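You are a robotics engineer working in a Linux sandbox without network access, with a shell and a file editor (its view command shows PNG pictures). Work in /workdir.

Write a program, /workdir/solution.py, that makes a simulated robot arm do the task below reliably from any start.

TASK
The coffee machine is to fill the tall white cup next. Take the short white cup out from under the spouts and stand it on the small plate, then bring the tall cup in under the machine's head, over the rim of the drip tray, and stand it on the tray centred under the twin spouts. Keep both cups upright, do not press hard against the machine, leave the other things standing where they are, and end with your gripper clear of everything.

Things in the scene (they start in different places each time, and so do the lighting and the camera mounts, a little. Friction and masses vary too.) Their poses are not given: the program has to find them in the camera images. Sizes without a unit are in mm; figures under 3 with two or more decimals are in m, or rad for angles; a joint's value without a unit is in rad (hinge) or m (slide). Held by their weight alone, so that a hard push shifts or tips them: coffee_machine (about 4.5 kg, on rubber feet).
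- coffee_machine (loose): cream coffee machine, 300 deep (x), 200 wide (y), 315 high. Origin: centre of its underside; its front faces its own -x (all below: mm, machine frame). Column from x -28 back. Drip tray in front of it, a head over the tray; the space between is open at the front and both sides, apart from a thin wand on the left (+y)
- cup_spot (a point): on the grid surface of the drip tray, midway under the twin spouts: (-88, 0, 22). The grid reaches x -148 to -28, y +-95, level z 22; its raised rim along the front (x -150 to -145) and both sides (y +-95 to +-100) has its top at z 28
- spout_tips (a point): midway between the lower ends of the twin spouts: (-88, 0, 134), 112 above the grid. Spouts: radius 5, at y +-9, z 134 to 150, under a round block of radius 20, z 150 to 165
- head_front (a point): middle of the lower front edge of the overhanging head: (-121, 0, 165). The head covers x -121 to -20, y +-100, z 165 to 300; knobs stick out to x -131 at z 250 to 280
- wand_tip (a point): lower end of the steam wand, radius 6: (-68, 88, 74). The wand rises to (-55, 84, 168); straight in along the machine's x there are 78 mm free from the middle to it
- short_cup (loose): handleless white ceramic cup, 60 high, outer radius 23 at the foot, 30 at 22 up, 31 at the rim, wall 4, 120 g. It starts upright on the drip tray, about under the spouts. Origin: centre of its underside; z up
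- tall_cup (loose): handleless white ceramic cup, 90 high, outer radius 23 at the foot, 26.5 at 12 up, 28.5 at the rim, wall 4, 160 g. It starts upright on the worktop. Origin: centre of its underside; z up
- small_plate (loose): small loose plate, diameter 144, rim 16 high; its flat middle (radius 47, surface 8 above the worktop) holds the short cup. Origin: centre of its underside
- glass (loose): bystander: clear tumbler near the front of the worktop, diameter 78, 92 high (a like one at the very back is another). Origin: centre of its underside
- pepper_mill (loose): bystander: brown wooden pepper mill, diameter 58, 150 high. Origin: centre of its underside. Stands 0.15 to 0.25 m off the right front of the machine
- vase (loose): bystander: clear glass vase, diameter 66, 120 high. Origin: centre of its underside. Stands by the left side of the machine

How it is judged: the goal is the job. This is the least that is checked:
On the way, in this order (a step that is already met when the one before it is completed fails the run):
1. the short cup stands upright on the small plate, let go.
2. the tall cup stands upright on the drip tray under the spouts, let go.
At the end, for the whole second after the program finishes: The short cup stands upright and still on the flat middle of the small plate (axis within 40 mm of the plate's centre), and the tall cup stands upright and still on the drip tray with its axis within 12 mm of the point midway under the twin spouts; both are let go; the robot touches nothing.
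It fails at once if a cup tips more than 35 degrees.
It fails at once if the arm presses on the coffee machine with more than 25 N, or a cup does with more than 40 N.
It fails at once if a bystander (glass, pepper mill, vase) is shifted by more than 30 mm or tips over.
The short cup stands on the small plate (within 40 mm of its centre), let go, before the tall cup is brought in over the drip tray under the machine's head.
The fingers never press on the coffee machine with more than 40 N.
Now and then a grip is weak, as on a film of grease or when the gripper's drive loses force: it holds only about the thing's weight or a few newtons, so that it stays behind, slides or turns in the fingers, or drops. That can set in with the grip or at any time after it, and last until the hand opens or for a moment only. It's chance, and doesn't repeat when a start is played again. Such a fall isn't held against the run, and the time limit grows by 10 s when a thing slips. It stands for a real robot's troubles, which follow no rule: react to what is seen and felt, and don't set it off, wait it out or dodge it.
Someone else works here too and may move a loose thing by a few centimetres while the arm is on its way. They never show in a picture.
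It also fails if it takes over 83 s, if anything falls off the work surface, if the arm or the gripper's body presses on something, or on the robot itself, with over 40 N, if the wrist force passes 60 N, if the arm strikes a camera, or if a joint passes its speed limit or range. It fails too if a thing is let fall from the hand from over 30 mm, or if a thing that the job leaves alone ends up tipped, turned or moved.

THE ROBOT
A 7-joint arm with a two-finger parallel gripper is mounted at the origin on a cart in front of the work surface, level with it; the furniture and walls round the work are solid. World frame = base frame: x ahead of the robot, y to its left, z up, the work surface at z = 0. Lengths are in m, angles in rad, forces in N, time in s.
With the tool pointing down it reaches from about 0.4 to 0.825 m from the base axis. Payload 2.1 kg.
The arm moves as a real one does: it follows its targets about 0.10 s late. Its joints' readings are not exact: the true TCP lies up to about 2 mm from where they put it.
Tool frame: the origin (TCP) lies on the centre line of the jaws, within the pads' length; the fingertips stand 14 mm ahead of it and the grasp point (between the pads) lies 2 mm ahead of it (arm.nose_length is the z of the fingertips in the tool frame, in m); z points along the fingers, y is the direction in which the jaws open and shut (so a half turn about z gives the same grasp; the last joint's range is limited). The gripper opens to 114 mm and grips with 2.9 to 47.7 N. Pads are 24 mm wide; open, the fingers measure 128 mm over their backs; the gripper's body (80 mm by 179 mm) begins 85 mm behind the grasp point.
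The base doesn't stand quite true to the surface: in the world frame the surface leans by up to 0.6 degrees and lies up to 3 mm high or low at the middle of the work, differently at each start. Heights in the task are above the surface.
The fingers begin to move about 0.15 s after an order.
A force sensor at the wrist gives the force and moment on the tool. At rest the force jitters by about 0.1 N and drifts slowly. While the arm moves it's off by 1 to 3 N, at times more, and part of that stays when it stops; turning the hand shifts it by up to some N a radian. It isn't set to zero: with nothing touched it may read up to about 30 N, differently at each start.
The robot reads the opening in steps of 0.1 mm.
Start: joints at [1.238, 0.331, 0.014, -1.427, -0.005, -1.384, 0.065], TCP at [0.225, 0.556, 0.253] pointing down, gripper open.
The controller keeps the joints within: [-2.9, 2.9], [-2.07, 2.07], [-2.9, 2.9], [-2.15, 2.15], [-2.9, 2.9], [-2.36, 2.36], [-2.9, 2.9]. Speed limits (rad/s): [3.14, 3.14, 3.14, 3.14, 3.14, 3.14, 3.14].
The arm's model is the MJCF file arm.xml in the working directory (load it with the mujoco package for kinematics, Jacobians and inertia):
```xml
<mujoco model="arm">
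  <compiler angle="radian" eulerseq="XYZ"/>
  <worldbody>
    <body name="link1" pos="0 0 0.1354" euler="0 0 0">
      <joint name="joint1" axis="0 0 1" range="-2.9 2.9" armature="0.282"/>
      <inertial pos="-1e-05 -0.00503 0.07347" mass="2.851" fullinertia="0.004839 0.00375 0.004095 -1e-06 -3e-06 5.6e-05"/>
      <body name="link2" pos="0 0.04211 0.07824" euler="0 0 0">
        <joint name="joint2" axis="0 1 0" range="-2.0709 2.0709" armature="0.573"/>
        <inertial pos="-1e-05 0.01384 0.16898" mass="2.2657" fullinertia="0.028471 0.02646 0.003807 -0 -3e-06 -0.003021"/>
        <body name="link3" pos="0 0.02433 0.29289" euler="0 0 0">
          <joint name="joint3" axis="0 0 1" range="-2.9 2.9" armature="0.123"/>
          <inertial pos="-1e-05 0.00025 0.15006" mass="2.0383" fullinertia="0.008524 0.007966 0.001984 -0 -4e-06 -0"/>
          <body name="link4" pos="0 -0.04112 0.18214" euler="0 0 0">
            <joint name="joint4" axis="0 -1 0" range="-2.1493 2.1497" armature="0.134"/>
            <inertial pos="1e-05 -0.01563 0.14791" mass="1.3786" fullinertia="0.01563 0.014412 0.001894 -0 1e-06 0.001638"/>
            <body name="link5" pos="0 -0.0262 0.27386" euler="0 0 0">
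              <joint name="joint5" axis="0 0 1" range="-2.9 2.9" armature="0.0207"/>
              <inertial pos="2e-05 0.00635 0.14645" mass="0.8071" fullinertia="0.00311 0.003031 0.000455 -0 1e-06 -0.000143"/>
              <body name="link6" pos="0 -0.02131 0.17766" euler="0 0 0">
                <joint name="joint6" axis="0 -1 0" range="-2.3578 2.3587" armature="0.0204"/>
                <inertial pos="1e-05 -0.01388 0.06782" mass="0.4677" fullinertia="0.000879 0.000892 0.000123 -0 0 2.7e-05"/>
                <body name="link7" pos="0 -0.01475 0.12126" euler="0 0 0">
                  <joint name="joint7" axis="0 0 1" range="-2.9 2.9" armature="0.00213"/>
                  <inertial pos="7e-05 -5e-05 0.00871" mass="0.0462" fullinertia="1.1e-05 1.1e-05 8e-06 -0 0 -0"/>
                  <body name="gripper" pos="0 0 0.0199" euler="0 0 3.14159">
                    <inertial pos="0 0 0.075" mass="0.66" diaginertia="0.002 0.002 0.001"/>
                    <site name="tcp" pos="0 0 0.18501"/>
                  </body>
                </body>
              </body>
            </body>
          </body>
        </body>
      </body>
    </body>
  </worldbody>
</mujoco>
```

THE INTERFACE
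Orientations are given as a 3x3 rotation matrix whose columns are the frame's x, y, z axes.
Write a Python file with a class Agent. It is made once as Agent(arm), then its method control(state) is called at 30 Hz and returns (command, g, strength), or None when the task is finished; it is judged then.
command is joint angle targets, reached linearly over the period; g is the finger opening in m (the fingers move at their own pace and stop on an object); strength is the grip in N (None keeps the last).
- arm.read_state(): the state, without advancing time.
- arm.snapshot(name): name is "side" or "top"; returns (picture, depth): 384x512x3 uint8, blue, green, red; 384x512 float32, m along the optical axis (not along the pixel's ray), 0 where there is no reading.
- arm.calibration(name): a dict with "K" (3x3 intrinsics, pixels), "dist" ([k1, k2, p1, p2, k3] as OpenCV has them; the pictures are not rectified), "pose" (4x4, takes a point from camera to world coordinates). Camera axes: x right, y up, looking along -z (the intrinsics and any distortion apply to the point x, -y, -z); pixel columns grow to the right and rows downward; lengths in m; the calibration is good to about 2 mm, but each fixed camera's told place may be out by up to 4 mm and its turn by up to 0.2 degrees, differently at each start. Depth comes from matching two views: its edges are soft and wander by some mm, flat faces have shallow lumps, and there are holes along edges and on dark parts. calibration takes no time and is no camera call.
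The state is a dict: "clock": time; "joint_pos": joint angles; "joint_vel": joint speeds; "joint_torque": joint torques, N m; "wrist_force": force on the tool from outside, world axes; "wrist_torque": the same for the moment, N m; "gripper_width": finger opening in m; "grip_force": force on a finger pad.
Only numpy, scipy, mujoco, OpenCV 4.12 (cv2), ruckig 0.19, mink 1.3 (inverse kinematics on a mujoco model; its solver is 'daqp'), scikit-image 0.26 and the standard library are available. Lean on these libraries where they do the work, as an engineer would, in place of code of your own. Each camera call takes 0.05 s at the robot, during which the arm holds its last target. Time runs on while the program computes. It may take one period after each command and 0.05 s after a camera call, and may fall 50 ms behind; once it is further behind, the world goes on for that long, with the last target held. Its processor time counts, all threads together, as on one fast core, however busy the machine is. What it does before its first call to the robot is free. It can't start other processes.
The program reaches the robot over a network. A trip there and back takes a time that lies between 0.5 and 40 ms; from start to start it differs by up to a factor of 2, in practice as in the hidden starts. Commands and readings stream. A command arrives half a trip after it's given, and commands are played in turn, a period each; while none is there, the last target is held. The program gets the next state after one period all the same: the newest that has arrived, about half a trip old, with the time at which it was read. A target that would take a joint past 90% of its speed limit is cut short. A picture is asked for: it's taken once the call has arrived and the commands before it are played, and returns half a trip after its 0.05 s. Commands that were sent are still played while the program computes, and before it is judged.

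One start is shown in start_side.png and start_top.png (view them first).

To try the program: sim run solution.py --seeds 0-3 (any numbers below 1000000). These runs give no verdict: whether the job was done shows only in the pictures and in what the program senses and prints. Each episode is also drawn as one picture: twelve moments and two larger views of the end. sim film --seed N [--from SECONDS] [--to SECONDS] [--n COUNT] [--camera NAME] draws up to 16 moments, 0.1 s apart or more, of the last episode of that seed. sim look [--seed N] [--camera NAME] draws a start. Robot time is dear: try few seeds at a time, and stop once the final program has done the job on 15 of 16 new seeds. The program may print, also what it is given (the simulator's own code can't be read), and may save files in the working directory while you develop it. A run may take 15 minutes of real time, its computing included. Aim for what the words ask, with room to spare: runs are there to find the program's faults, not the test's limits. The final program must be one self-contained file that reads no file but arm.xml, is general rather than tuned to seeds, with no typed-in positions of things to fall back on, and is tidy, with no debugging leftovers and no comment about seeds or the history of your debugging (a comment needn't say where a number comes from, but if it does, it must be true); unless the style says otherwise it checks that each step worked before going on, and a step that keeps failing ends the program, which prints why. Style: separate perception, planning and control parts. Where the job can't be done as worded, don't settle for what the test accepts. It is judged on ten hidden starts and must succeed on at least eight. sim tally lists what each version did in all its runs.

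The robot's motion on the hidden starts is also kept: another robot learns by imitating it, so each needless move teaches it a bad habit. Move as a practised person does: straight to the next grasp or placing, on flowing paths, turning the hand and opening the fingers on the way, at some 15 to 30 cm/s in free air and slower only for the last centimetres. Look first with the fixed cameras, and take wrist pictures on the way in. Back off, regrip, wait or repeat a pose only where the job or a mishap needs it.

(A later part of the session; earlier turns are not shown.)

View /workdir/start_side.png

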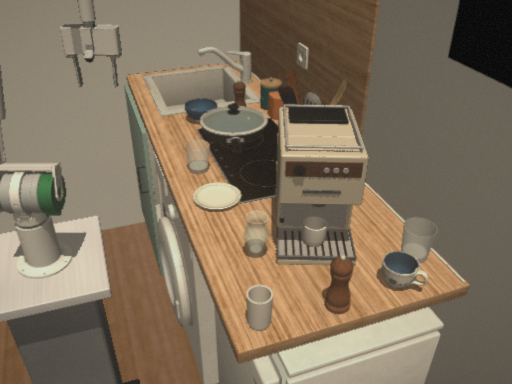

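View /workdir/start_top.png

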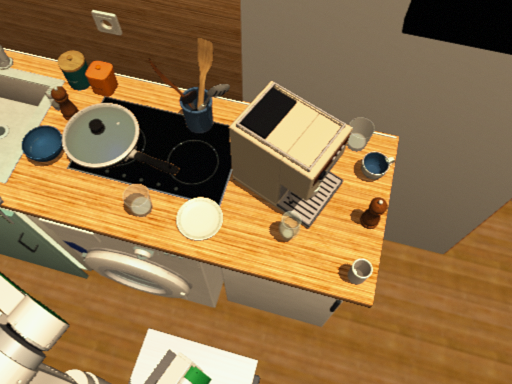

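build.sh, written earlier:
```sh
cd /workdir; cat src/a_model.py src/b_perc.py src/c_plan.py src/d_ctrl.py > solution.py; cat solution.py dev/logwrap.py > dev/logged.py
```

```bash
cd /workdir; python - <<'E'
def sub(s,a,b):
    assert s.count(a)==1,(s.count(a),a); return s.replace(a,b)
def between(s,a,b,new):
    i=s.index(a);j=s.index(b,i);return s[:i]+new+s[j:]
s=open('src/a_model.py').read()
s=between(s,"    FACES =","        [-131, 150",'''    # The casing as the cameras see it, a little narrower than its nominal 200 mm.
    FACES = MM * np.array([[-28, 150, -97, 97, 0, 300],         # column
                           [-121, 150, -97, 97, 165, 300],      # head
                           [-150, 150, -100, 100, 0, 22]])      # drip tray
    SOLID = MM * np.array([
        [-28, 150, -100, 100, 0, 300],                          # column
        [-121, 150, -100, 100, 165, 300],                       # head
        [-150, 150, -100, 100, 0, 22],                          # drip tray
''')
s=sub(s,"[-74, -49, 78, 94, 74, 170]])])                         #","[-74, -49, 78, 94, 74, 170]])                           #")
s=sub(s,'''    def covers(''','''    def placed(self, local):
        return self.origin + np.asarray(local) @ self.axes.T

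    def covers(''')
s=sub(s,"self.cup_spot = self.origin + self.axes @ self.CUP_SPOT","self.cup_spot = self.placed(self.CUP_SPOT)")
s=sub(s,'''@dataclass(frozen=True)
class Cup:''','''def ring(radius, z, count):
    turn = np.arange(count) * 2 * np.pi / count
    return np.c_[radius * np.cos(turn), radius * np.sin(turn), [z] * count]


@dataclass(frozen=True)
class Cup:''')
s=between(s,"        turn = np.arange(8)","\n\nSHORT","        return np.vstack([ring(self.radius(z), z, 8) for z in (0, self.height / 2, self.height)])\n")
open('src/a_model.py','w').write(s)

s=open('src/b_perc.py').read()
s=sub(s,"def fit_machine(points, machine, gates=(50 * MM, 20 * MM, 8 * MM), free=(0, 1, 2)):","def fit_machine(points, machine):")
s=sub(s,"machine.covers(points, gates[0])","machine.covers(points, 50 * MM)")
s=sub(s,"    free = list(free)\n    for gate in gates:","    for gate in (50 * MM, 20 * MM, 8 * MM):")
s=sub(s,"normal)[:, 2]][:, free]","normal)[:, 2]]")
s=between(s,"            place = machine.place.copy()","    return machine\n",'''            step = np.linalg.lstsq(slopes * weight[:, None], distance * weight, rcond=1e-3)[0]
            machine = Machine(machine.place + step)
''')
s=between(s,"def frontal_offset","def rim_height",'''def frontal_offset(view, machine):
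    """How far from its known place a camera that faces the machine sees it; None if it cannot tell.

    The depth of the head's front gives one direction, and the two ends of its dark panel the other.
    """
    face = Machine.FACES[1, 0]
    local = machine.local(view.raised)
    front = local[(np.abs(local - [face, 0, 0.21]) < [0.025, 0.09, 0.035]).all(1)]
    if len(front) < 300:
        return None
    seen_face = np.median(front[:, 0])
    across, heights = np.arange(-120, 121), np.arange(255, 279, 2)
    grid = MM * np.array([(seen_face / MM, y, z) for z in heights for y in across])
    columns, rows, _ = view.camera.project(machine.placed(grid))
    grey = ndimage.map_coordinates(cv2.cvtColor(view.picture, cv2.COLOR_BGR2GRAY), [rows, columns], float, 1)
    slope = ndimage.gaussian_filter1d(grey.reshape(len(heights), -1).mean(0), 1.5, order=1)
    middles, halves = np.arange(-18, 19)[:, None], np.arange(84, 93)
    ends = np.minimum(slope[120 + middles + halves], -slope[120 + middles - halves]).max(1)
    return machine.axes @ [seen_face - face, MM * middles[ends.argmax(), 0], 0]


''')
s=sub(s,'frontal_offset(self.views["side"].raised,','frontal_offset(self.views["side"],')
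s=sub(s,'''            pale = ((saturation < 0.7 * np.percentile(saturation[wood], 60))
                    & (value > 0.55 * np.median(value[wood])) & (height > 2 * MM))
            votes[known] = np.where(pale, 1, -1)[known]
''','''            pale = ((saturation < 0.7 * np.percentile(saturation[wood], 60))
                    & (value > 0.4 * np.median(value[wood])) & (height > 2 * MM))
            votes[known & pale] = 1
            votes[known & ~pale & (height < 5 * MM)] = -1
''')
s=sub(s,'''        points = points[self.machine.distance(points, Machine.FACES)[0] > 9 * MM]
''','''        points = points[(self.machine.distance(points, Machine.FACES)[0] > 9 * MM)
                        & ~(self.machine.covers(points) & (points[:, 2] > 0.118))]
''')
s=sub(s,'''        if len(points) == 0:
            return False
        points = points[(self''','''        points = points[(self''')
s=sub(s,"        self.footprint_tree = cKDTree(self.clutter[:, :2], balanced_tree=False)\n","        self.footprint_tree = cKDTree(self.clutter[:, :2], balanced_tree=False)\n")
open('src/b_perc.py','w').write(s)

s=open('src/c_plan.py').read()
s=sub(s,'''CRUISE, NEAR_SPEED, LOOK_SPEED, TOUCH_SPEED = 0.30, 0.10, 0.04, 0.02
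ACCELERATION, JOINT_SPEED = 0.6, 1.6''','''SLIDE = 35 * MM                     # how far a cup can slide down before it leaves the fingers
CRUISE, NEAR_SPEED, LOOK_SPEED, FEEL_SPEED, TOUCH_SPEED = 0.29, 0.085, 0.035, 0.05, 0.02
ACCELERATION, JOINT_SPEED = 0.55, 1.6''')
s=sub(s,"    foot: np.ndarray = None\n","    foot: np.ndarray = None\n    slipping: bool = False\n")
s=sub(s,'''    progress = np.interp(np.arange(-DT, times[-1] + 3 * DT, DT), times, travel)
    progress = ndimage.convolve1d(progress, np.array([1, 2, 3, 2, 1]) / 9, mode="nearest")
    return resample(progress, travel, poses), progress
''','''    progress = np.interp(np.arange(-2 * DT, times[-1] + 4 * DT, DT), times, travel)
    progress = ndimage.convolve1d(progress, np.array([1, 2, 3, 4, 3, 2, 1]) / 16, mode="nearest")
    return resample(progress, travel, poses), progress


def lowering_limit(poses, hand):
    """Speed limits for setting a cup down: slow wherever its foot may touch."""
    height = poses[:, 2] - poses[-1, 2] - OVERSHOOT
    remaining = arc_lengths(poses[::-1])[::-1]
    limit = np.where(hand.slipping & (remaining < OVERSHOOT + SLIDE), FEEL_SPEED, CRUISE)
    return np.where((height < 7 * MM) & (remaining < 0.03), TOUCH_SPEED, limit)
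''')
s=sub(s,'''            overhang, outward = self.overhang(poses)
            terms.append((every, poses[:, :3], 2 * np.maximum(overhang + 0.03, 0), 2 * outward))
''','''            terms += [(every, poses[:, :3], excess, slope) for excess, slope in self.carrying_terms(poses, hand)]
''')
s=sub(s,'''    def overhang(self''','''    def carrying_terms(self, poses, hand):
        """A cup is best carried low, over the worktop and not over other things."""
        overhang, outward = self.overhang(poses)
        yield 2.5 * np.maximum(overhang + 0.032, 0), 2.5 * outward
        yield 0.15 * (poses[:, 2] + hand.foot[2]), np.tile([0, 0, 0.15], (len(poses), 1))
        tree = self.scene.footprint_tree
        below = [(tree.data[tree.query(poses[:, :2])[1]], 0.042)]
        below += [(foot[:2], 0.07) for cup, foot in self.scene.cups.items() if cup is not hand.cup]
        for centre, radius in below:
            away = np.c_[poses[:, :2] - centre, np.zeros(len(poses))]
            distance = np.linalg.norm(away, axis=1) + 1e-9
            yield 1.5 * np.maximum(radius - distance, 0), -1.5 * away / distance[:, None]

    def overhang(self''')
s=sub(s,'''            shapes = ([(0.015, 0, 0.04, 1), (0, 0, 0.06, 1)] if hand.cup else
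                      [(0.06, 0, 0.04, 1), (0.045, 0, 0.06, 1), (0.02, 0, 0.08, 1)])
''','''            share = share[1::2]
            shapes = ([(0, 0, 0.04 if hand.slipping else 0.025, 1)] if hand.cup else
                      [(0.05, 0, 0.03, 1), (0.035, 0, 0.045, 1), (0.01, 0, 0.055, 1)])
''')
s=between(s,"    def leg_costs","    def best_pose",'''    def leg_costs(self, poses, hand, towards=None):
        """For each pose at a cup, the cost of its best way out, and that way."""
        legs = np.array([self.legs(pose, hand) for pose in poses])
        costs = (self.strain(legs.reshape(-1, 5), hand)[0] ** 2).reshape(legs.shape[:3]).sum(2)
        if towards is not None:
            costs += 0.06 * np.linalg.norm(legs[:, :, -1, :2] - towards[:2], axis=2)
        return costs.min(1), legs[np.arange(len(poses)), costs.argmin(1)]

    def way_out(self, pose, hand, towards=None):
        leg = self.leg_costs([pose], hand, towards)[1][0]
        lifts = [0, 0.4 * HOVER, HOVER] if hand.cup else [0]
        return np.vstack([pose + np.outer(lifts, np.eye(5)[2]), leg])

    def way_in(self, pose, hand, coming_from):
        way = self.way_out(pose, hand, coming_from)[::-1]
        return np.vstack([way, pose - OVERSHOOT * np.eye(5)[2]]) if hand.cup else way

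''')
s=sub(s,"    # ---- whole movements\n",'''    def resting_pose(self, pose, hand):
        """The nearest pose at which the cup in hand can be stood on something flat."""
        scene, foot = self.scene, hand.foot_at(pose)
        steps = np.arange(-10, 11) * 0.02
        feet = foot * [1, 1, 0] + np.array([(x, y, 0) for x in steps for y in steps])
        free = ((self.overhang(feet)[0] < -0.028) & ~scene.machine.covers(feet, 0.04)
                & (scene.footprint_tree.query(feet[:, :2])[0] > 0.045))
        for centre in [scene.plate] + [other for cup, other in scene.cups.items() if cup is not hand.cup]:
            free &= np.linalg.norm((feet - centre)[:, :2], axis=1) > PLATE_RADIUS + 0.032
        feet = feet[free]
        if hand.cup is SHORT:
            on_tray = np.clip(scene.machine.local(foot), [-0.112, -0.025, 0], [-0.07, 0.025, 0])
            feet = np.vstack([feet, scene.plate, scene.machine.placed(on_tray + [0, 0, Machine.CUP_SPOT[2]])])
        poses = np.array([hand.pose_for(place, *pose[3:]) for place in feet]).reshape(-1, 5)
        strain, _, gaps = self.strain(poses, Hand())
        costs = np.linalg.norm((poses - pose)[:, :2], axis=1) + strain + (gaps < 8 * MM)
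        if not np.any(costs < 1):
            raise StepFailed(f"there is no room to put the {hand.cup.name} down")
        return poses[costs.argmin()]

    # ---- whole movements
''')
s=between(s,"    def path(self, q","    def vantage",'''    def free_curve(self, q, head, tail, hand):
        """Evenly spaced poses out along `head` and in along `tail`; every tenth with its gap and joints."""
        best, best_gap = None, -3 * MM
        for points in self.connect(head, tail, hand):
            poses = spline_basis(len(points), 400) @ points
            travel = arc_lengths(poses)
            poses = resample(np.linspace(0, travel[-1], int(travel[-1] / (2 * MM)) + 3), travel, poses)
            coarse = np.unique(np.r_[np.arange(0, len(poses), 10), len(poses) - 1])
            gaps = self.strain(poses[coarse], hand)[2]
            gap = gaps[2:-3].min(initial=ROOM)
            joints = self.joint_path(poses[coarse], q) if gap > best_gap else None
            if joints is not None:
                best, best_gap = (poses, coarse, gaps, joints), gap
            if best_gap > 4 * MM:
                break
        if best is None:
            raise StepFailed("no free path was found")
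        return best

    def path(self, q, head, tail, hand, watch=None):
        """The timed movement out along `head` and in along `tail`, with a look as late as is useful."""
        poses, coarse, gaps, joints = self.free_curve(q, head, tail, hand)
        travel = arc_lengths(poses)
        remaining = travel[-1] - travel
        turning = np.abs(np.gradient(joints, travel[coarse], axis=0)).max(1)
        limit = np.minimum(np.interp(gaps, (TIGHT, 2 * TIGHT), (NEAR_SPEED, CRUISE)), JOINT_SPEED / turning)
        limit = np.minimum(np.interp(travel, travel[coarse], limit),
                           np.interp(remaining, (0.03, 0.12), (NEAR_SPEED, CRUISE)))
        if hand.cup:
            limit = np.minimum(limit, lowering_limit(poses, hand))
        look = None
        if watch is not None:
            look = next((travel[i] for i, angles in zip(coarse[::-1], joints[::-1])
                         if remaining[i] > watch.distance and self.in_sight(watch, angles, poses[i], hand)), None)
        if look is not None:
            limit[np.abs(travel - look) < 3 * MM] = LOOK_SPEED
        poses, progress = timed(poses, limit)
        return Path(poses, None if look is None else int(np.searchsorted(progress, look)))

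    def still_free(self, poses, hand):
        """Whether the rest of a path is clear, short of the last centimetres where it meets its aim."""
        poses = poses[arc_lengths(poses[::-1])[::-1] > 0.05][::3]
        return len(poses) == 0 or self.strain(poses, hand)[2].min() > 2 * MM

''')
s=sub(s,'''    def in_sight(self, target, q, pose, hand):
        """Whether one of the cameras would see most of the target's points past robot and machine."""
        spheres =''','''    def in_sight(self, watch, q, pose, hand):
        """Whether one of the cameras would see enough of the watched points past robot and machine."""
        target, spheres = watch.points,''')
s=sub(s,"if hidden.mean() < 0.2:","if np.mean(~hidden) > watch.share:")
s=sub(s,'''class Path:''','''@dataclass
class Watch:
    """Points to look at on the way: the share that must be in sight, and the least way still to go."""
    points: np.ndarray
    share: float = 0.8
    distance: float = 0.08

    @classmethod
    def cup(cls, cup, foot):
        return cls(foot + cup.outline()[8:])


class Path:''')
s=s[:s.index("    def vantage")]+'''    def vantage(self, pose, q, watch):
        """The nearest roomy pose for the empty hand from which it leaves the watched points in sight."""
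        offsets = np.array([(-back, left, up) for back in (0.01, 0.05) for left in (0, 0.05, 0.1, 0.15, -0.06)
                            for up in (0.02, 0.06, 0.1, 0.15, 0.22)])
        offsets = offsets[np.argsort(np.linalg.norm(offsets, axis=1))]
        poses = pose + np.c_[offsets @ yaw_matrix(pose[3]).T, np.zeros((len(offsets), 2))]
        poses = poses[self.strain(poses, Hand())[0] < 0.02]
        for candidate in poses:
            if self.in_sight(watch, self.robot.solve(candidate, q, steps=5), candidate, Hand()):
                return candidate
        return poses[-1] if len(poses) else pose + 0.05 * np.eye(5)[2]

    def direct_path(self, start, end, hand):
        """A short movement with no search; a cup in hand comes down from above."""
        points = [start, end]
        if hand.cup:
            points = [start, np.r_[end[:2], max(start[2], end[2] + MM), end[3:]], end, end - OVERSHOOT * np.eye(5)[2]]
        poses = spline_basis(len(points), 60) @ np.array(points)
        limit = lowering_limit(poses, hand) if hand.cup else np.full(len(poses), NEAR_SPEED)
        return Path(timed(poses, limit)[0])


'''
open('src/c_plan.py','w').write(s)
E
cat > src/d_ctrl.py <<'E'
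# =========================================================================== control

GRIP, SQUEEZE = 22.0, 40.0      # N: the usual grip, and the grip on a cup that slips
BUMP, LANDING = 10.0, 3.0       # N: rises of the wrist force at a collision, and as a cup touches down
ALLOWED_MISS = {SHORT: 24 * MM, TALL: 8 * MM}
ATTEMPTS = 7


class Mishap(Exception):
    """Something went wrong that a fresh start on the cup can put right."""


class Agent:
    """Runs the task as a generator that yields one command per control period."""

    def __init__(self, arm):
        self.arm = arm
        self.robot = Robot()
        self.scene = Scene({name: arm.calibration(name) for name in ("side", "top")})
        self.planner = Planner(self.robot, self.scene)
        self.state = self.command = self.pose = None
        self.hand, self.finger_target, self.strength = Hand(), OPEN, GRIP
        self.held_width = None
        self.last_held = None       # the cup for which the hand's pitch was chosen
        self.unseen = set()         # cups that have not been seen since they left the hand
        self.forces = deque(maxlen=12)
        self.steps = self.run()

    def control(self, state):
        self.state = state
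        self.forces.append(state["wrist_force"])
        try:
            return next(self.steps, None)
        except StepFailed as failure:
            print(f"Giving up: {failure}.")
            return None

    # ---- sensing

    def pictures(self):
        shots = {name: self.arm.snapshot(name) for name in self.scene.cameras}
        self.state = self.arm.read_state()
        return shots, self.robot.spheres(self.state["joint_pos"], self.state["gripper_width"])

    def look(self, search_for=None):
        """Bring the scene up to date. Returns the cups that were seen standing."""
        scene = self.scene
        shots, spheres = self.pictures()
        for name, shot in shots.items():
            scene.see(name, shot, spheres)
        scene.find_machine()
        scene.find_plate()
        seen = {cup for cup in scene.cups if cup is not self.hand.cup
                and (scene.find_cup(cup) or (cup is search_for and scene.find_cup(cup, anywhere=True)))}
        scene.update_clutter(self.hand.foot_at(self.measured_pose()) if self.hand.cup else None)
        self.unseen -= seen
        return seen

    def measured_pose(self):
        return self.robot.pose(self.state["joint_pos"])

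    def force_rise(self):
        """The change of the wrist force over the last quarter second or so; its offset drops out."""
        forces = np.array(self.forces)
        return forces[-1] - np.median(forces[:6], axis=0)

    def grip_failing(self):
        """The force has sagged, or the opening has changed because the tapered cup slides or turns."""
        return (self.state["grip_force"] < 0.8 * GRIP
                or abs(self.state["gripper_width"] - self.held_width) > 0.25 * MM)

    def touching_down(self, end):
        offset = self.measured_pose()[:3] - end[:3]
        slow = offset[2] < OVERSHOOT + (SLIDE if self.hand.slipping else 7 * MM)
        return np.hypot(*offset[:2]) < 7 * MM and self.force_rise()[2] > (LANDING if slow else 2 * LANDING)

    # ---- moving

    def go(self, pose):
        self.pose = np.array(pose)
        self.command = self.robot.solve(pose, self.command)
        return self.command, self.finger_target, self.strength

    def wait(self, done, timeout):
        """Hold still until done() or the timeout; returns whether it was done."""
        deadline = self.state["clock"] + timeout
        while not done():
            if self.state["clock"] > deadline:
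                return False
            yield self.go(self.pose)
        return True

    def brake(self, path, index):
        speed = np.linalg.norm(path.poses[index, :3] - path.poses[max(index - 1, 0), :3]) / DT
        rates = np.linspace(1, 0, 2 + int(speed / 0.05))[1:-1]
        for pose in resample(index + np.cumsum(rates), np.arange(len(path.poses)), path.poses):
            yield self.go(pose)

    def follow(self, path, on_look=None):
        """Follow a path to its end or until a carried cup touches down.

        on_look() returns how far the path's end has to move. If that is too far to bend the
        path, or the path is no longer free, the hand stops and False is returned.
        """
        hand, end = self.hand, path.poses[-1]
        for index in range(len(path.poses)):
            yield self.go(path.poses[index])
            if hand.cup and self.touching_down(end):
                self.pose = self.measured_pose()
                return True
            if np.linalg.norm(self.force_rise()) > BUMP:
                for pose in path.poses[max(index - 10, 0):max(index - 3, 1)][::-1]:
                    yield self.go(pose)
                raise Mishap("the hand bumped into something")
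            if hand.cup and self.state["gripper_width"] < self.held_width - 6 * MM:
                yield from self.brake(path, index)
                raise Mishap(f"the {hand.cup.name} left the fingers")
            if hand.cup and not hand.slipping and self.grip_failing():
                hand.slipping, self.strength = True, SQUEEZE
                if np.linalg.norm((self.measured_pose() - end)[:2]) > 0.03:
                    yield from self.brake(path, index)
                    raise Mishap(f"the grip on the {hand.cup.name} is failing")
            if index == path.look:
                shift = on_look()
                path.shift_end(index, shift)
                if np.linalg.norm(shift[:3]) > 12 * MM or not self.planner.still_free(path.poses[index:], hand):
                    return False
        return True

    def way_out(self, towards=None):
        """How the empty hand starts off: if a cup stands between the fingers, away from it first."""
        for cup, foot in self.scene.cups.items():
            offset = self.pose[:3] - foot
            if np.hypot(*offset[:2]) < 0.045 and offset[2] < cup.height + 0.01:
                return self.planner.way_out(self.pose, self.hand, towards)
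        return self.pose[None]

    # ---- the fingers

    def release(self):
        """Order the fingers open and note where the cup should now stand."""
        if self.hand.cup:
            foot = self.hand.foot_at(self.measured_pose())
            self.scene.cups[self.hand.cup] = np.r_[foot[:2], self.scene.support(foot)]
            self.unseen.add(self.hand.cup)
        self.hand, self.finger_target, self.strength = Hand(), OPEN, GRIP
        yield self.go(self.pose)

    def await_open(self):
        if not (yield from self.wait(lambda: self.state["gripper_width"] > 0.07, 2.0)):
            raise StepFailed("the fingers do not open")

    def await_grip(self, hand):
        """Wait for the closing fingers to settle, and check that it is on the cup."""
        widths = deque(maxlen=3)

        def settled():
            widths.append(self.state["gripper_width"])
            return len(widths) == 3 and np.ptp(widths) < 0.15 * MM and self.state["grip_force"] > 0.8 * GRIP

        firm = yield from self.wait(settled, 1.0)
        if abs(widths[-1] - hand.opening) > 4 * MM:
            self.unseen.add(hand.cup)
            raise Mishap(f"the fingers did not close on the {hand.cup.name}")
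        if not firm:
            raise Mishap(f"the grip on the {hand.cup.name} is weak")
        self.hand, self.held_width = hand, widths[-1]

    # ---- the steps of the task

    def destination(self, cup):
        return self.scene.plate if cup is SHORT else self.scene.machine.cup_spot

    def in_place(self, cup):
        return np.linalg.norm((self.scene.cups[cup] - self.destination(cup))[:2]) < ALLOWED_MISS[cup]

    def reach(self, cup):
        """Bring the open fingers round the cup."""
        scene, planner, holding = self.scene, self.planner, Hand.holding(cup)
        grasp = holding.pose_for(scene.cups[cup], *self.pose[3:])
        offset = np.abs((grasp - self.pose)[:3] @ yaw_matrix(grasp[3]))
        if cup is self.last_held and np.all(offset < [0.03, 0.012, 0.08]):
            yield from self.await_open()
            if offset.max() > 3 * MM:
                yield from self.follow(planner.direct_path(self.pose, grasp, self.hand))
            return

        def on_look():
            if cup not in self.look(search_for=cup):
                self.unseen.add(cup)
                raise Mishap(f"the {cup.name} cannot be seen")
            if cup is TALL and not self.in_place(SHORT):
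                raise Mishap("the short cup is not on the middle of the plate")
            return holding.pose_for(scene.cups[cup], *grasp[3:]) - grasp

        watch, arrived = Watch.cup(cup, scene.cups[cup]), False
        while not arrived:
            grasp = planner.grasp(cup, self.destination(cup))
            path = planner.path(self.command, self.way_out(grasp), planner.way_in(grasp, self.hand, self.pose),
                                self.hand, watch)
            yield from self.await_open()
            arrived, watch = (yield from self.follow(path, on_look)), None

    def carry(self, cup):
        """Close the fingers on the cup and stand it at its destination."""
        scene, planner, hand = self.scene, self.planner, Hand.holding(cup)
        self.finger_target, self.last_held = 0.0, cup
        yield self.go(self.pose)

        def plan(head, watch):
            pose = planner.best_pose(self.destination(cup), hand, self.pose[4:], self.pose[3])
            return pose, planner.path(self.command, head, planner.way_in(pose, hand, self.pose), hand, watch)

        def on_look():
            self.look()
            self.check_held_cup()
            return hand.pose_for(self.destination(cup), *goal[3:]) - goal

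        if cup is SHORT:
            watch = Watch(scene.plate + ring(PLATE_RADIUS, PLATE_RIM - PLATE_FLOOR, 16), share=0.55)
        else:
            watch = Watch(scene.machine.placed([[-0.1, 0.11, 0.25], [0.1, 0.11, 0.25]]), distance=0.15)
        if np.linalg.norm((self.destination(cup) - self.pose[:3])[:2]) < 0.035:
            goal = hand.pose_for(self.destination(cup), *self.pose[3:])
            path = planner.nudge_path(self.pose, goal, hand)
        else:
            goal, path = plan(planner.way_out(self.pose, hand, self.destination(cup)), watch)
        yield from self.await_grip(hand)
        while not (yield from self.follow(path, on_look)):
            goal, path = plan(self.pose[None], None)

    def check_held_cup(self):
        """Measure the cup in the hand with the camera that also sees where it is to go."""
        hand, pose = self.hand, self.measured_pose()
        seen = self.scene.find_held_cup(hand.cup, hand.foot_at(pose), pose[:3], hand_axes(pose))
        if seen is None:
            return
        error = yaw_matrix(pose[3]).T @ (seen - pose[:3]) - hand.foot
        if hand.cup is TALL and (error[2] < -13 * MM or abs(error[0]) > 14 * MM):
            hand.slipping = True
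            raise Mishap("the tall cup has shifted in the fingers")
        hand.foot[:2] += error[:2]

    def put_down(self):
        """Stand the cup in hand on the nearest flat place."""
        planner, hand = self.planner, self.hand
        goal = planner.resting_pose(self.pose, hand)
        if np.linalg.norm((goal - self.pose)[:2]) < 0.045:
            path = planner.direct_path(self.pose, goal, hand)
        else:
            path = planner.path(self.command, self.pose[None], planner.way_in(goal, hand, self.pose), hand)
        yield from self.follow(path)

    def recover(self):
        """End a mishap with an empty, open hand."""
        cup, barely_lifted = self.hand.cup, False
        if cup and self.state["gripper_width"] > self.held_width - 6 * MM:
            lift = self.hand.foot_at(self.measured_pose()) - self.scene.cups[cup]
            try:
                yield from self.put_down()
                barely_lifted = np.linalg.norm(lift) < 0.03
            except Mishap as mishap:
                print(f"While putting it down, {mishap}.")
        yield from self.release()
        if barely_lifted:
            self.unseen.discard(cup)
        yield from self.wait(lambda: self.state["gripper_width"] > OPEN - 0.01, 2.0)

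    def inspect(self, cup):
        """Find a cup that was let go, moving the hand out of the cameras' way if need be."""
        for _ in range(3):
            watch = Watch.cup(cup, self.scene.cups[cup])
            head = self.way_out()
            if not self.planner.in_sight(watch, self.command, self.pose, self.hand) or _ > 0:
                vantage = self.planner.vantage(head[-1], self.command, watch)
                path = self.planner.path(self.command, head, vantage[None], self.hand)
                yield from self.await_open()
                yield from self.follow(path)
            if cup in self.look(search_for=cup):
                return
        raise StepFailed(f"the {cup.name} is nowhere to be seen standing")

    def withdraw(self):
        head = self.way_out()
        if len(head) > 1:
            yield from self.follow(self.planner.path(self.command, head, head[-1:] + 0.03 * np.eye(5)[2], self.hand))

    def run(self):
        self.command = self.state["joint_pos"].copy()
        self.robot.surface = self.scene.survey(*self.pictures())
        self.pose = self.robot.pose(self.command)
        for _ in range(ATTEMPTS):
            try:
                for cup in (SHORT, TALL):
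                    if cup in self.unseen:
                        yield from self.inspect(cup)
                for cup in (SHORT, TALL):
                    if not self.in_place(cup):
                        yield from self.reach(cup)
                        yield from self.carry(cup)
                        yield from self.release()
                for cup in (TALL, SHORT):
                    if cup in self.unseen:
                        yield from self.inspect(cup)
                astray = [cup.name for cup in (SHORT, TALL) if not self.in_place(cup)]
                if astray:
                    raise Mishap(f"the {astray[0]} is not in its place")
                yield from self.withdraw()
                return
            except Mishap as mishap:
                reason = str(mishap)
                print(f"At {self.state['clock']:.1f} s {reason}.")
                yield from self.recover()
        yield from self.withdraw()
        raise StepFailed(f"{ATTEMPTS} attempts have failed, the last because {reason}")
E
python - <<'E'
s=open('/workdir/src/c_plan.py').read()
s=s.replace("def grasp(self, cup, destination, heading_hint):","def grasp(self, cup, destination):").replace("return self.best_pose(foot, holding, pitches, heading_hint)","return self.best_pose(foot, holding, pitches, machine.yaw)")
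s=s.rstrip('\n')+'''

    def nudge_path(self, start, end, hand):
        """A hop that moves a standing cup by a centimetre or two."""
        up = np.eye(5)[2]
        poses = spline_basis(7, 60) @ np.array([start, start + 0.5 * HOVER * up, start + HOVER * up, end + HOVER * up,
                                                end + 0.5 * HOVER * up, end, end - OVERSHOOT * up])
        return Path(timed(poses, np.minimum(lowering_limit(poses, hand), NEAR_SPEED))[0])


'''
open('/workdir/src/c_plan.py','w').write(s)
s=open('/workdir/dev/t_plan.py').read()
s=s.replace("pl.grasp(cup,dest,M.yaw)","pl.grasp(cup,dest)").replace("go('reach',head,pl.way_out(g,Hand())[::-1],Hand(),t,watch=sc.cups[cup]+cup.outline()[8:])","go('reach',head if cup is SHORT else pl.way_out(p,Hand(),g),pl.way_in(g,Hand(),head[0]),Hand(),t,watch=Watch.cup(cup,sc.cups[cup]))")
s=s.replace("go('carry',pl.way_out(g,h),pl.way_out(p,h)[::-1],h,t,lowering=True,watch=sc.plate+np.c_[.07*np.cos(a),.07*np.sin(a),0*a+.008] if cup is SHORT else None)","go('carry',pl.way_out(g,h,dest),pl.way_in(p,h,g),h,t,watch=Watch(sc.plate+ring(.072,.008,16),.55) if cup is SHORT else None)")
s=s.replace("round(s[-1]-s[P.look],2)","(float(round(s[-1]-s[P.look],2)),float(round(np.linalg.norm(P.poses[P.look,:3]-P.poses[-1,:3]),2)))")
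s=s.replace("        col=next(cols)","""        if G[1]<10:
            gp=list(pl.gaps(c,r,hand))[1];pt=c[gp[0][gp[1].argmin()]];print('     tight',pt,sc.clutter[sc.clutter_tree.query(pt)[1]],tail[-1])
        if hand.cup:
            ds=[]
            for p in P.poses[5:-30:6]:
                try: ds.append(int(1e3*np.linalg.norm((pl.resting_pose(p,hand)-p)[:2])))
                except StepFailed: ds.append(-1)
            print('     rest',ds)
        col=next(cols)""")
open('/workdir/dev/t_plan.py','w').write(s)
E
sh build.sh; OMP_NUM_THREADS=1 python dev/t_plan.py | cut -c1-125; OMP_NUM_THREADS=1 python dev/t_final.py logs/226354388.pkl logs/226438844.pkl logs/226454465.pkl logs/226440133.pkl logs/226444708.pkl logs/226496783.pkl;  python dev/t_plan.py >/dev/null
```

View /workdir/pics/a.png

```text
seed 0
  reach  cpu 0.09+0.06 T 5.2 len 1.04 gap 15 mach/clut [21, 34] zmax 0.26 look@(0.21, 0.18) hd/pitch [ 0. 40.] qv 1.1 q4 -2.0
  carry  cpu 0.02+0.03 T 3.8 len 0.38 gap 13 mach/clut [0, 37] zmax 0.13 look@(0.14, 0.12) hd/pitch [ 0. 40.] qv 0.4 q4 -1.57
     rest [0, 0, 89, 63, 40, 20, 0, 20, 28, 44, 24, 2, 0]
  reach  cpu 0.07+0.04 T 3.6 len 0.59 gap 17 mach/clut [23, 22] zmax 0.16 look@(0.09, 0.09) hd/pitch [24. 36.] qv 0.6 q4 -1.9
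  carry  cpu 0.04+0.06 T 4.5 len 0.62 gap 8 mach/clut [-9, 19] zmax 0.16 look@None hd/pitch [ 7. 36.] qv 0.6 q4 -1.97 q5 0.8.
     rest [0, 0, 0, 0, 28, 72, 20, 44, 19, 20, 0, 40, 59, 82, 101, 107, 145]
seed 1
  reach  cpu 0.08+0.06 T 5.1 len 1.02 gap 14 mach/clut [14, 25] zmax 0.25 look@(0.18, 0.16) hd/pitch [ 7. 40.] qv 1.2 q4 -2.0
  carry  cpu 0.02+0.03 T 3.8 len 0.38 gap 15 mach/clut [0, 25] zmax 0.13 look@(0.12, 0.1) hd/pitch [12. 40.] qv 0.4 q4 -1.59 
     rest [0, 0, 89, 44, 20, 0, 0, 28, 39, 56, 23, 1, 0]
  reach  cpu 0.07+0.03 T 3.7 len 0.59 gap 17 mach/clut [13, 25] zmax 0.13 look@(0.13, 0.13) hd/pitch [36. 39.] qv 0.6 q4 -1.9
  carry  cpu 0.04+0.04 T 4.3 len 0.57 gap 8 mach/clut [-9, 22] zmax 0.15 look@None hd/pitch [ 7. 39.] qv 0.6 q4 -1.98 q5 0.9.
     rest [0, 0, 0, 0, 44, 44, 56, 28, 19, 20, 40, 59, 82, 101, 107, 126]
seed 2
  reach  cpu 0.09+0.05 T 5.2 len 1.05 gap 14 mach/clut [18, 32] zmax 0.25 look@(0.19, 0.17) hd/pitch [ 0. 44.] qv 1.1 q4 -2.0
  carry  cpu 0.02+0.10 T 5.3 len 0.86 gap 15 mach/clut [0, 21] zmax 0.19 look@(0.08, 0.08) hd/pitch [36. 44.] qv 0.7 q4 -2.00
     rest [0, 0, 107, 63, 44, 19, 39, 28, 20, 40, 20, 39, 44, 101, 114, 69, 43, 33, 20, 1, 0]
  reach  cpu 0.07+0.04 T 4.3 len 0.78 gap 15 mach/clut [99, 14] zmax 0.16 look@(0.16, 0.13) hd/pitch [ 0. 39.] qv 0.6 q4 -1.9
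  carry  cpu 0.04+0.03 T 3.6 len 0.38 gap 8 mach/clut [-9, 21] zmax 0.14 look@None hd/pitch [ 7. 39.] qv 0.4 q4 -1.52 q5 0.7.
     rest [0, 0, 0, 20, 63, 44, 63, 79, 101, 121, 126, 145]
seed 3
  reach  cpu 0.08+0.06 T 5.3 len 1.05 gap 14 mach/clut [21, 37] zmax 0.26 look@(0.2, 0.17) hd/pitch [ 7. 40.] qv 1.2 q4 -2.04
  carry  cpu 0.02+0.03 T 3.6 len 0.35 gap 15 mach/clut [0, 32] zmax 0.13 look@(0.11, 0.09) hd/pitch [12. 40.] qv 0.3 q4 -1.42
     rest [0, 0, 89, 63, 40, 20, 39, 44, 60, 31, 5, 0, 0]
  reach  cpu 0.05+0.03 T 4.4 len 0.80 gap 16 mach/clut [33, 16] zmax 0.16 look@(0.16, 0.16) hd/pitch [36. 36.] qv 0.6 q4 -1.9
  carry  cpu 0.03+0.10 T 5.3 len 0.86 gap 8 mach/clut [-9, 22] zmax 0.18 look@None hd/pitch [ 7. 36.] qv 0.6 q4 -2.00 q5 0.7.
     rest [0, 0, 0, 0, 72, 56, 80, 40, 0, 40, 99, 44, 19, 20, 20, 59, 63, 101, 107, 126, 134]
seed 4
  reach  cpu 0.11+0.08 T 5.6 len 1.09 gap 8 mach/clut [19, 8] zmax 0.26 look@(0.23, 0.2) hd/pitch [ 0. 40.] qv 1.2 q4 -2.02 q
     tight [ 0.59 -0.33  0.16] [ 0.59 -0.35  0.14] [ 0.68 -0.19  0.06  1.2   0.7 ]
  carry  cpu 0.02+0.04 T 3.9 len 0.38 gap 7 mach/clut [0, 7] zmax 0.13 look@(0.12, 0.1) hd/pitch [ 0. 40.] qv 0.4 q4 -1.39 q5
     tight [ 0.58 -0.33  0.14] [ 0.59 -0.35  0.13] [ 0.45 -0.38  0.04  1.2   0.7 ]
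     rest [0, 0, 145, 121, 121, 99, 60, 28, 44, 60, 60, 22, 1, 0]
  reach  cpu 0.09+0.05 T 4.4 len 0.81 gap 12 mach/clut [34, 12] zmax 0.17 look@(0.11, 0.11) hd/pitch [24. 39.] qv 0.6 q4 -1.9
  carry  cpu 0.05+0.15 T 6.0 len 0.98 gap 6 mach/clut [-9, 21] zmax 0.20 look@None hd/pitch [ 7. 39.] qv 0.7 q4 -1.99 q5 0.7.
     rest [0, 0, 0, 28, 39, 141, 80, 28, 20, 20, 80, 20, 56, 28, 63, 107, 145, 107, 101, 120, 120, 140, 161, 181, 181]
seed 5
  reach  cpu 0.10+0.08 T 5.2 len 1.04 gap 14 mach/clut [22, 20] zmax 0.26 look@(0.19, 0.17) hd/pitch [ 0. 44.] qv 1.1 q4 -2.0
  carry  cpu 0.02+0.03 T 3.7 len 0.36 gap 16 mach/clut [0, 21] zmax 0.13 look@(0.1, 0.09) hd/pitch [ 0. 44.] qv 0.4 q4 -1.62 
     rest [0, 0, 72, 44, 20, 0, 20, 44, 56, 38, 10, 0, 0]
  reach  cpu 0.07+0.06 T 4.4 len 0.81 gap 17 mach/clut [32, 1] zmax 0.17 look@(0.11, 0.11) hd/pitch [36. 36.] qv 0.6 q4 -1.98
     tight [0.58 0.24 0.11] [0.59 0.23 0.1 ] [0.5  0.32 0.06 1.59 0.63]
  carry  cpu 0.04+0.12 T 5.2 len 0.83 gap 9 mach/clut [-9, 1] zmax 0.18 look@None hd/pitch [ 0. 36.] qv 0.7 q4 -1.98 q5 0.8..
     tight [0.58 0.24 0.11] [0.59 0.23 0.1 ] [ 0.64 -0.19  0.07  0.96  0.63]
     rest [39, 39, 20, 20, 28, 44, 82, 223, 20, 140, 79, 28, 19, 20, 39, 40, 44, 72, 89, 99, 116]
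seed 6
  reach  cpu 0.10+0.07 T 5.3 len 1.07 gap 14 mach/clut [17, 18] zmax 0.25 look@(0.2, 0.17) hd/pitch [ 0. 44.] qv 1.1 q4 -2.02
  carry  cpu 0.02+0.14 T 5.5 len 0.88 gap 15 mach/clut [0, 6] zmax 0.18 look@(0.09, 0.08) hd/pitch [24. 44.] qv 0.6 q4 -1.99 
     tight [0.58 0.24 0.1 ] [0.6  0.24 0.09] [0.5  0.31 0.04 1.62 0.77]
     rest [0, 0, 126, 82, 44, 20, 39, 28, 20, 39, 19, 20, 28, 80, 120, 180, 161, 141, 140, 120, 107, 107]
  reach  cpu 0.05+0.04 T 4.5 len 0.79 gap 12 mach/clut [47, 7] zmax 0.16 look@(0.16, 0.13) hd/pitch [ 0. 39.] qv 0.6 q4 -1.91
     tight [0.58 0.24 0.11] [0.6  0.24 0.09] [ 0.42 -0.39  0.06  1.2   0.68]
  carry  cpu 0.03+0.02 T 3.6 len 0.39 gap 9 mach/clut [-9, 17] zmax 0.14 look@None hd/pitch [ 0. 39.] qv 0.4 q4 -1.35 q5 0.7.
     rest [0, 0, 0, 20, 63, 0, 59, 82, 101, 126, 134, 152, 152]
seed 7
  reach  cpu 0.07+0.04 T 5.2 len 1.04 gap 14 mach/clut [21, 29] zmax 0.25 look@(0.18, 0.16) hd/pitch [ 7. 44.] qv 1.3 q4 -2.0
  carry  cpu 0.01+0.04 T 4.6 len 0.62 gap 13 mach/clut [0, 23] zmax 0.15 look@(0.08, 0.07) hd/pitch [36. 44.] qv 0.6 q4 -2.00
     rest [0, 0, 120, 59, 40, 20, 19, 28, 60, 120, 161, 81, 49, 36, 25, 4, 0, 0]
  reach  cpu 0.06+0.01 T 2.4 len 0.25 gap 17 mach/clut [17, 29] zmax 0.10 look@(0.19, 0.18) hd/pitch [48. 39.] qv 0.5 q4 -1.9
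  carry  cpu 0.03+0.11 T 5.1 len 0.81 gap 8 mach/clut [-9, 22] zmax 0.18 look@None hd/pitch [ 7. 39.] qv 0.7 q4 -2.00 q5 0.8.
     rest [0, 0, 0, 20, 63, 113, 80, 20, 180, 120, 59, 19, 20, 20, 40, 59, 99, 101, 107, 126]
seed 8
  reach  cpu 0.06+0.05 T 5.2 len 1.04 gap 14 mach/clut [17, 35] zmax 0.26 look@(0.2, 0.18) hd/pitch [ 7. 40.] qv 1.2 q4 -2.02
  carry  cpu 0.01+0.02 T 3.7 len 0.36 gap 15 mach/clut [0, 35] zmax 0.13 look@(0.12, 0.11) hd/pitch [12. 40.] qv 0.4 q4 -1.50
     rest [0, 0, 72, 44, 20, 0, 20, 28, 44, 44, 12, 0, 0]
  reach  cpu 0.05+0.03 T 4.4 len 0.79 gap 17 mach/clut [32, 17] zmax 0.16 look@(0.13, 0.13) hd/pitch [36. 36.] qv 0.6 q4 -1.9
  carry  cpu 0.03+0.06 T 5.2 len 0.85 gap 8 mach/clut [-9, 23] zmax 0.18 look@None hd/pitch [ 7. 36.] qv 0.6 q4 -1.99 q5 0.8.
     rest [0, 0, 0, 20, 19, 116, 100, 63, 0, 60, 79, 44, 19, 20, 19, 40, 44, 82, 89, 116, 116]
seed 9
  reach  cpu 0.09+0.06 T 5.3 len 1.06 gap 14 mach/clut [16, 29] zmax 0.25 look@(0.21, 0.18) hd/pitch [ 7. 40.] qv 1.2 q4 -2.0
  carry  cpu 0.02+0.06 T 3.6 len 0.37 gap 15 mach/clut [0, 22] zmax 0.13 look@(0.11, 0.1) hd/pitch [12. 40.] qv 0.4 q4 -1.33 
     rest [0, 0, 145, 121, 99, 63, 63, 63, 55, 31, 5, 0, 0]
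  reach  cpu 0.08+0.05 T 4.4 len 0.79 gap 17 mach/clut [32, 17] zmax 0.16 look@(0.17, 0.17) hd/pitch [36. 36.] qv 0.6 q4 -1.8
  carry  cpu 0.04+0.11 T 5.6 len 0.90 gap 8 mach/clut [-9, 17] zmax 0.19 look@None hd/pitch [ 7. 36.] qv 0.6 q4 -1.98 q5 0.7.
     rest [0, 0, 0, 20, 72, 116, 101, 40, 0, 20, 40, 20, 44, 20, 63, 101, 141, 181, 180, 200, 203, 200]
seed 10
  reach  cpu 0.07+0.04 T 5.2 len 1.05 gap 14 mach/clut [23, 30] zmax 0.25 look@(0.21, 0.18) hd/pitch [ 7. 40.] qv 1.1 q4 -2.0
  carry  cpu 0.01+0.04 T 4.7 len 0.61 gap 14 mach/clut [0, 24] zmax 0.14 look@(0.19, 0.16) hd/pitch [36. 40.] qv 0.5 q4 -1.98
     rest [0, 0, 101, 79, 40, 20, 0, 19, 20, 28, 28, 44, 72, 89, 44, 12, 0, 0]
  reach  cpu 0.06+0.02 T 2.6 len 0.28 gap 17 mach/clut [99, 27] zmax 0.11 look@(0.16, 0.15) hd/pitch [48. 36.] qv 0.4 q4 -1.9
  carry  cpu 0.03+0.11 T 5.2 len 0.84 gap 8 mach/clut [-9, 20] zmax 0.19 look@None hd/pitch [ 7. 36.] qv 0.7 q4 -1.98 q5 0.8.
     rest [0, 0, 0, 20, 44, 100, 120, 60, 20, 0, 20, 28, 19, 20, 40, 60, 99, 101, 121, 141]
seed 11
  reach  cpu 0.08+0.05 T 5.3 len 1.06 gap 14 mach/clut [22, 38] zmax 0.26 look@(0.2, 0.18) hd/pitch [ 0. 40.] qv 1.2 q4 -2.03
  carry  cpu 0.01+0.13 T 5.5 len 0.87 gap 14 mach/clut [0, 14] zmax 0.18 look@(0.09, 0.08) hd/pitch [36. 40.] qv 0.7 q4 -2.00
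     rest [0, 0, 121, 82, 59, 40, 19, 19, 28, 20, 40, 20, 44, 80, 140, 99, 63, 46, 37, 16, 0, 0]
  reach  cpu 0.09+0.01 T 2.4 len 0.26 gap 18 mach/clut [20, 14] zmax 0.12 look@(0.1, 0.08) hd/pitch [36. 36.] qv 0.5 q4 -1.90
  carry  cpu 0.04+0.07 T 4.6 len 0.65 gap 8 mach/clut [-9, 21] zmax 0.16 look@None hd/pitch [ 7. 36.] qv 0.6 q4 -1.92 q5 0.8.
     rest [0, 0, 0, 0, 0, 28, 28, 39, 28, 20, 0, 59, 79, 99, 121, 141, 145, 164]
   tall cup [ 658.8 -173.4   22. ] 622 h 0.9 dr -1.9 inl 0.92 True
logs/226354388.pkl depth err [ 1.3 -1.9  0. ] panel centre 1.2 width 176
   tall cup [ 656.2 -184.2   22. ] 621 h 3.3 dr -1.0 inl 0.93 True
logs/226438844.pkl depth err [-1.4 -8.   0. ] panel centre -0.8 width 177
   tall cup [ 688.5 -191.3   22. ] 551 h 0.2 dr 0.2 inl 0.95 True
logs/226454465.pkl depth err [-0.7 -5.9  0. ] panel centre 0.7 width 176
   tall cup [ 652.2 -184.8   22. ] 632 h 1.9 dr 0.3 inl 0.95 True
logs/226440133.pkl depth err [-1.4 -1.   0. ] panel centre 1.0 width 175
   tall cup [ 672.8 -193.5   22. ] 532 h 4.0 dr -0.7 inl 0.98 True
logs/226444708.pkl depth err [-1.9 -1.3  0. ] panel centre -0.8 width 177
   tall cup [ 645.8 -194.9   22. ] 644 h 3.1 dr -0.3 inl 0.95 True
logs/226496783.pkl depth err [ 1.4 -5.8  0. ] panel centre -0.8 width 176
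```

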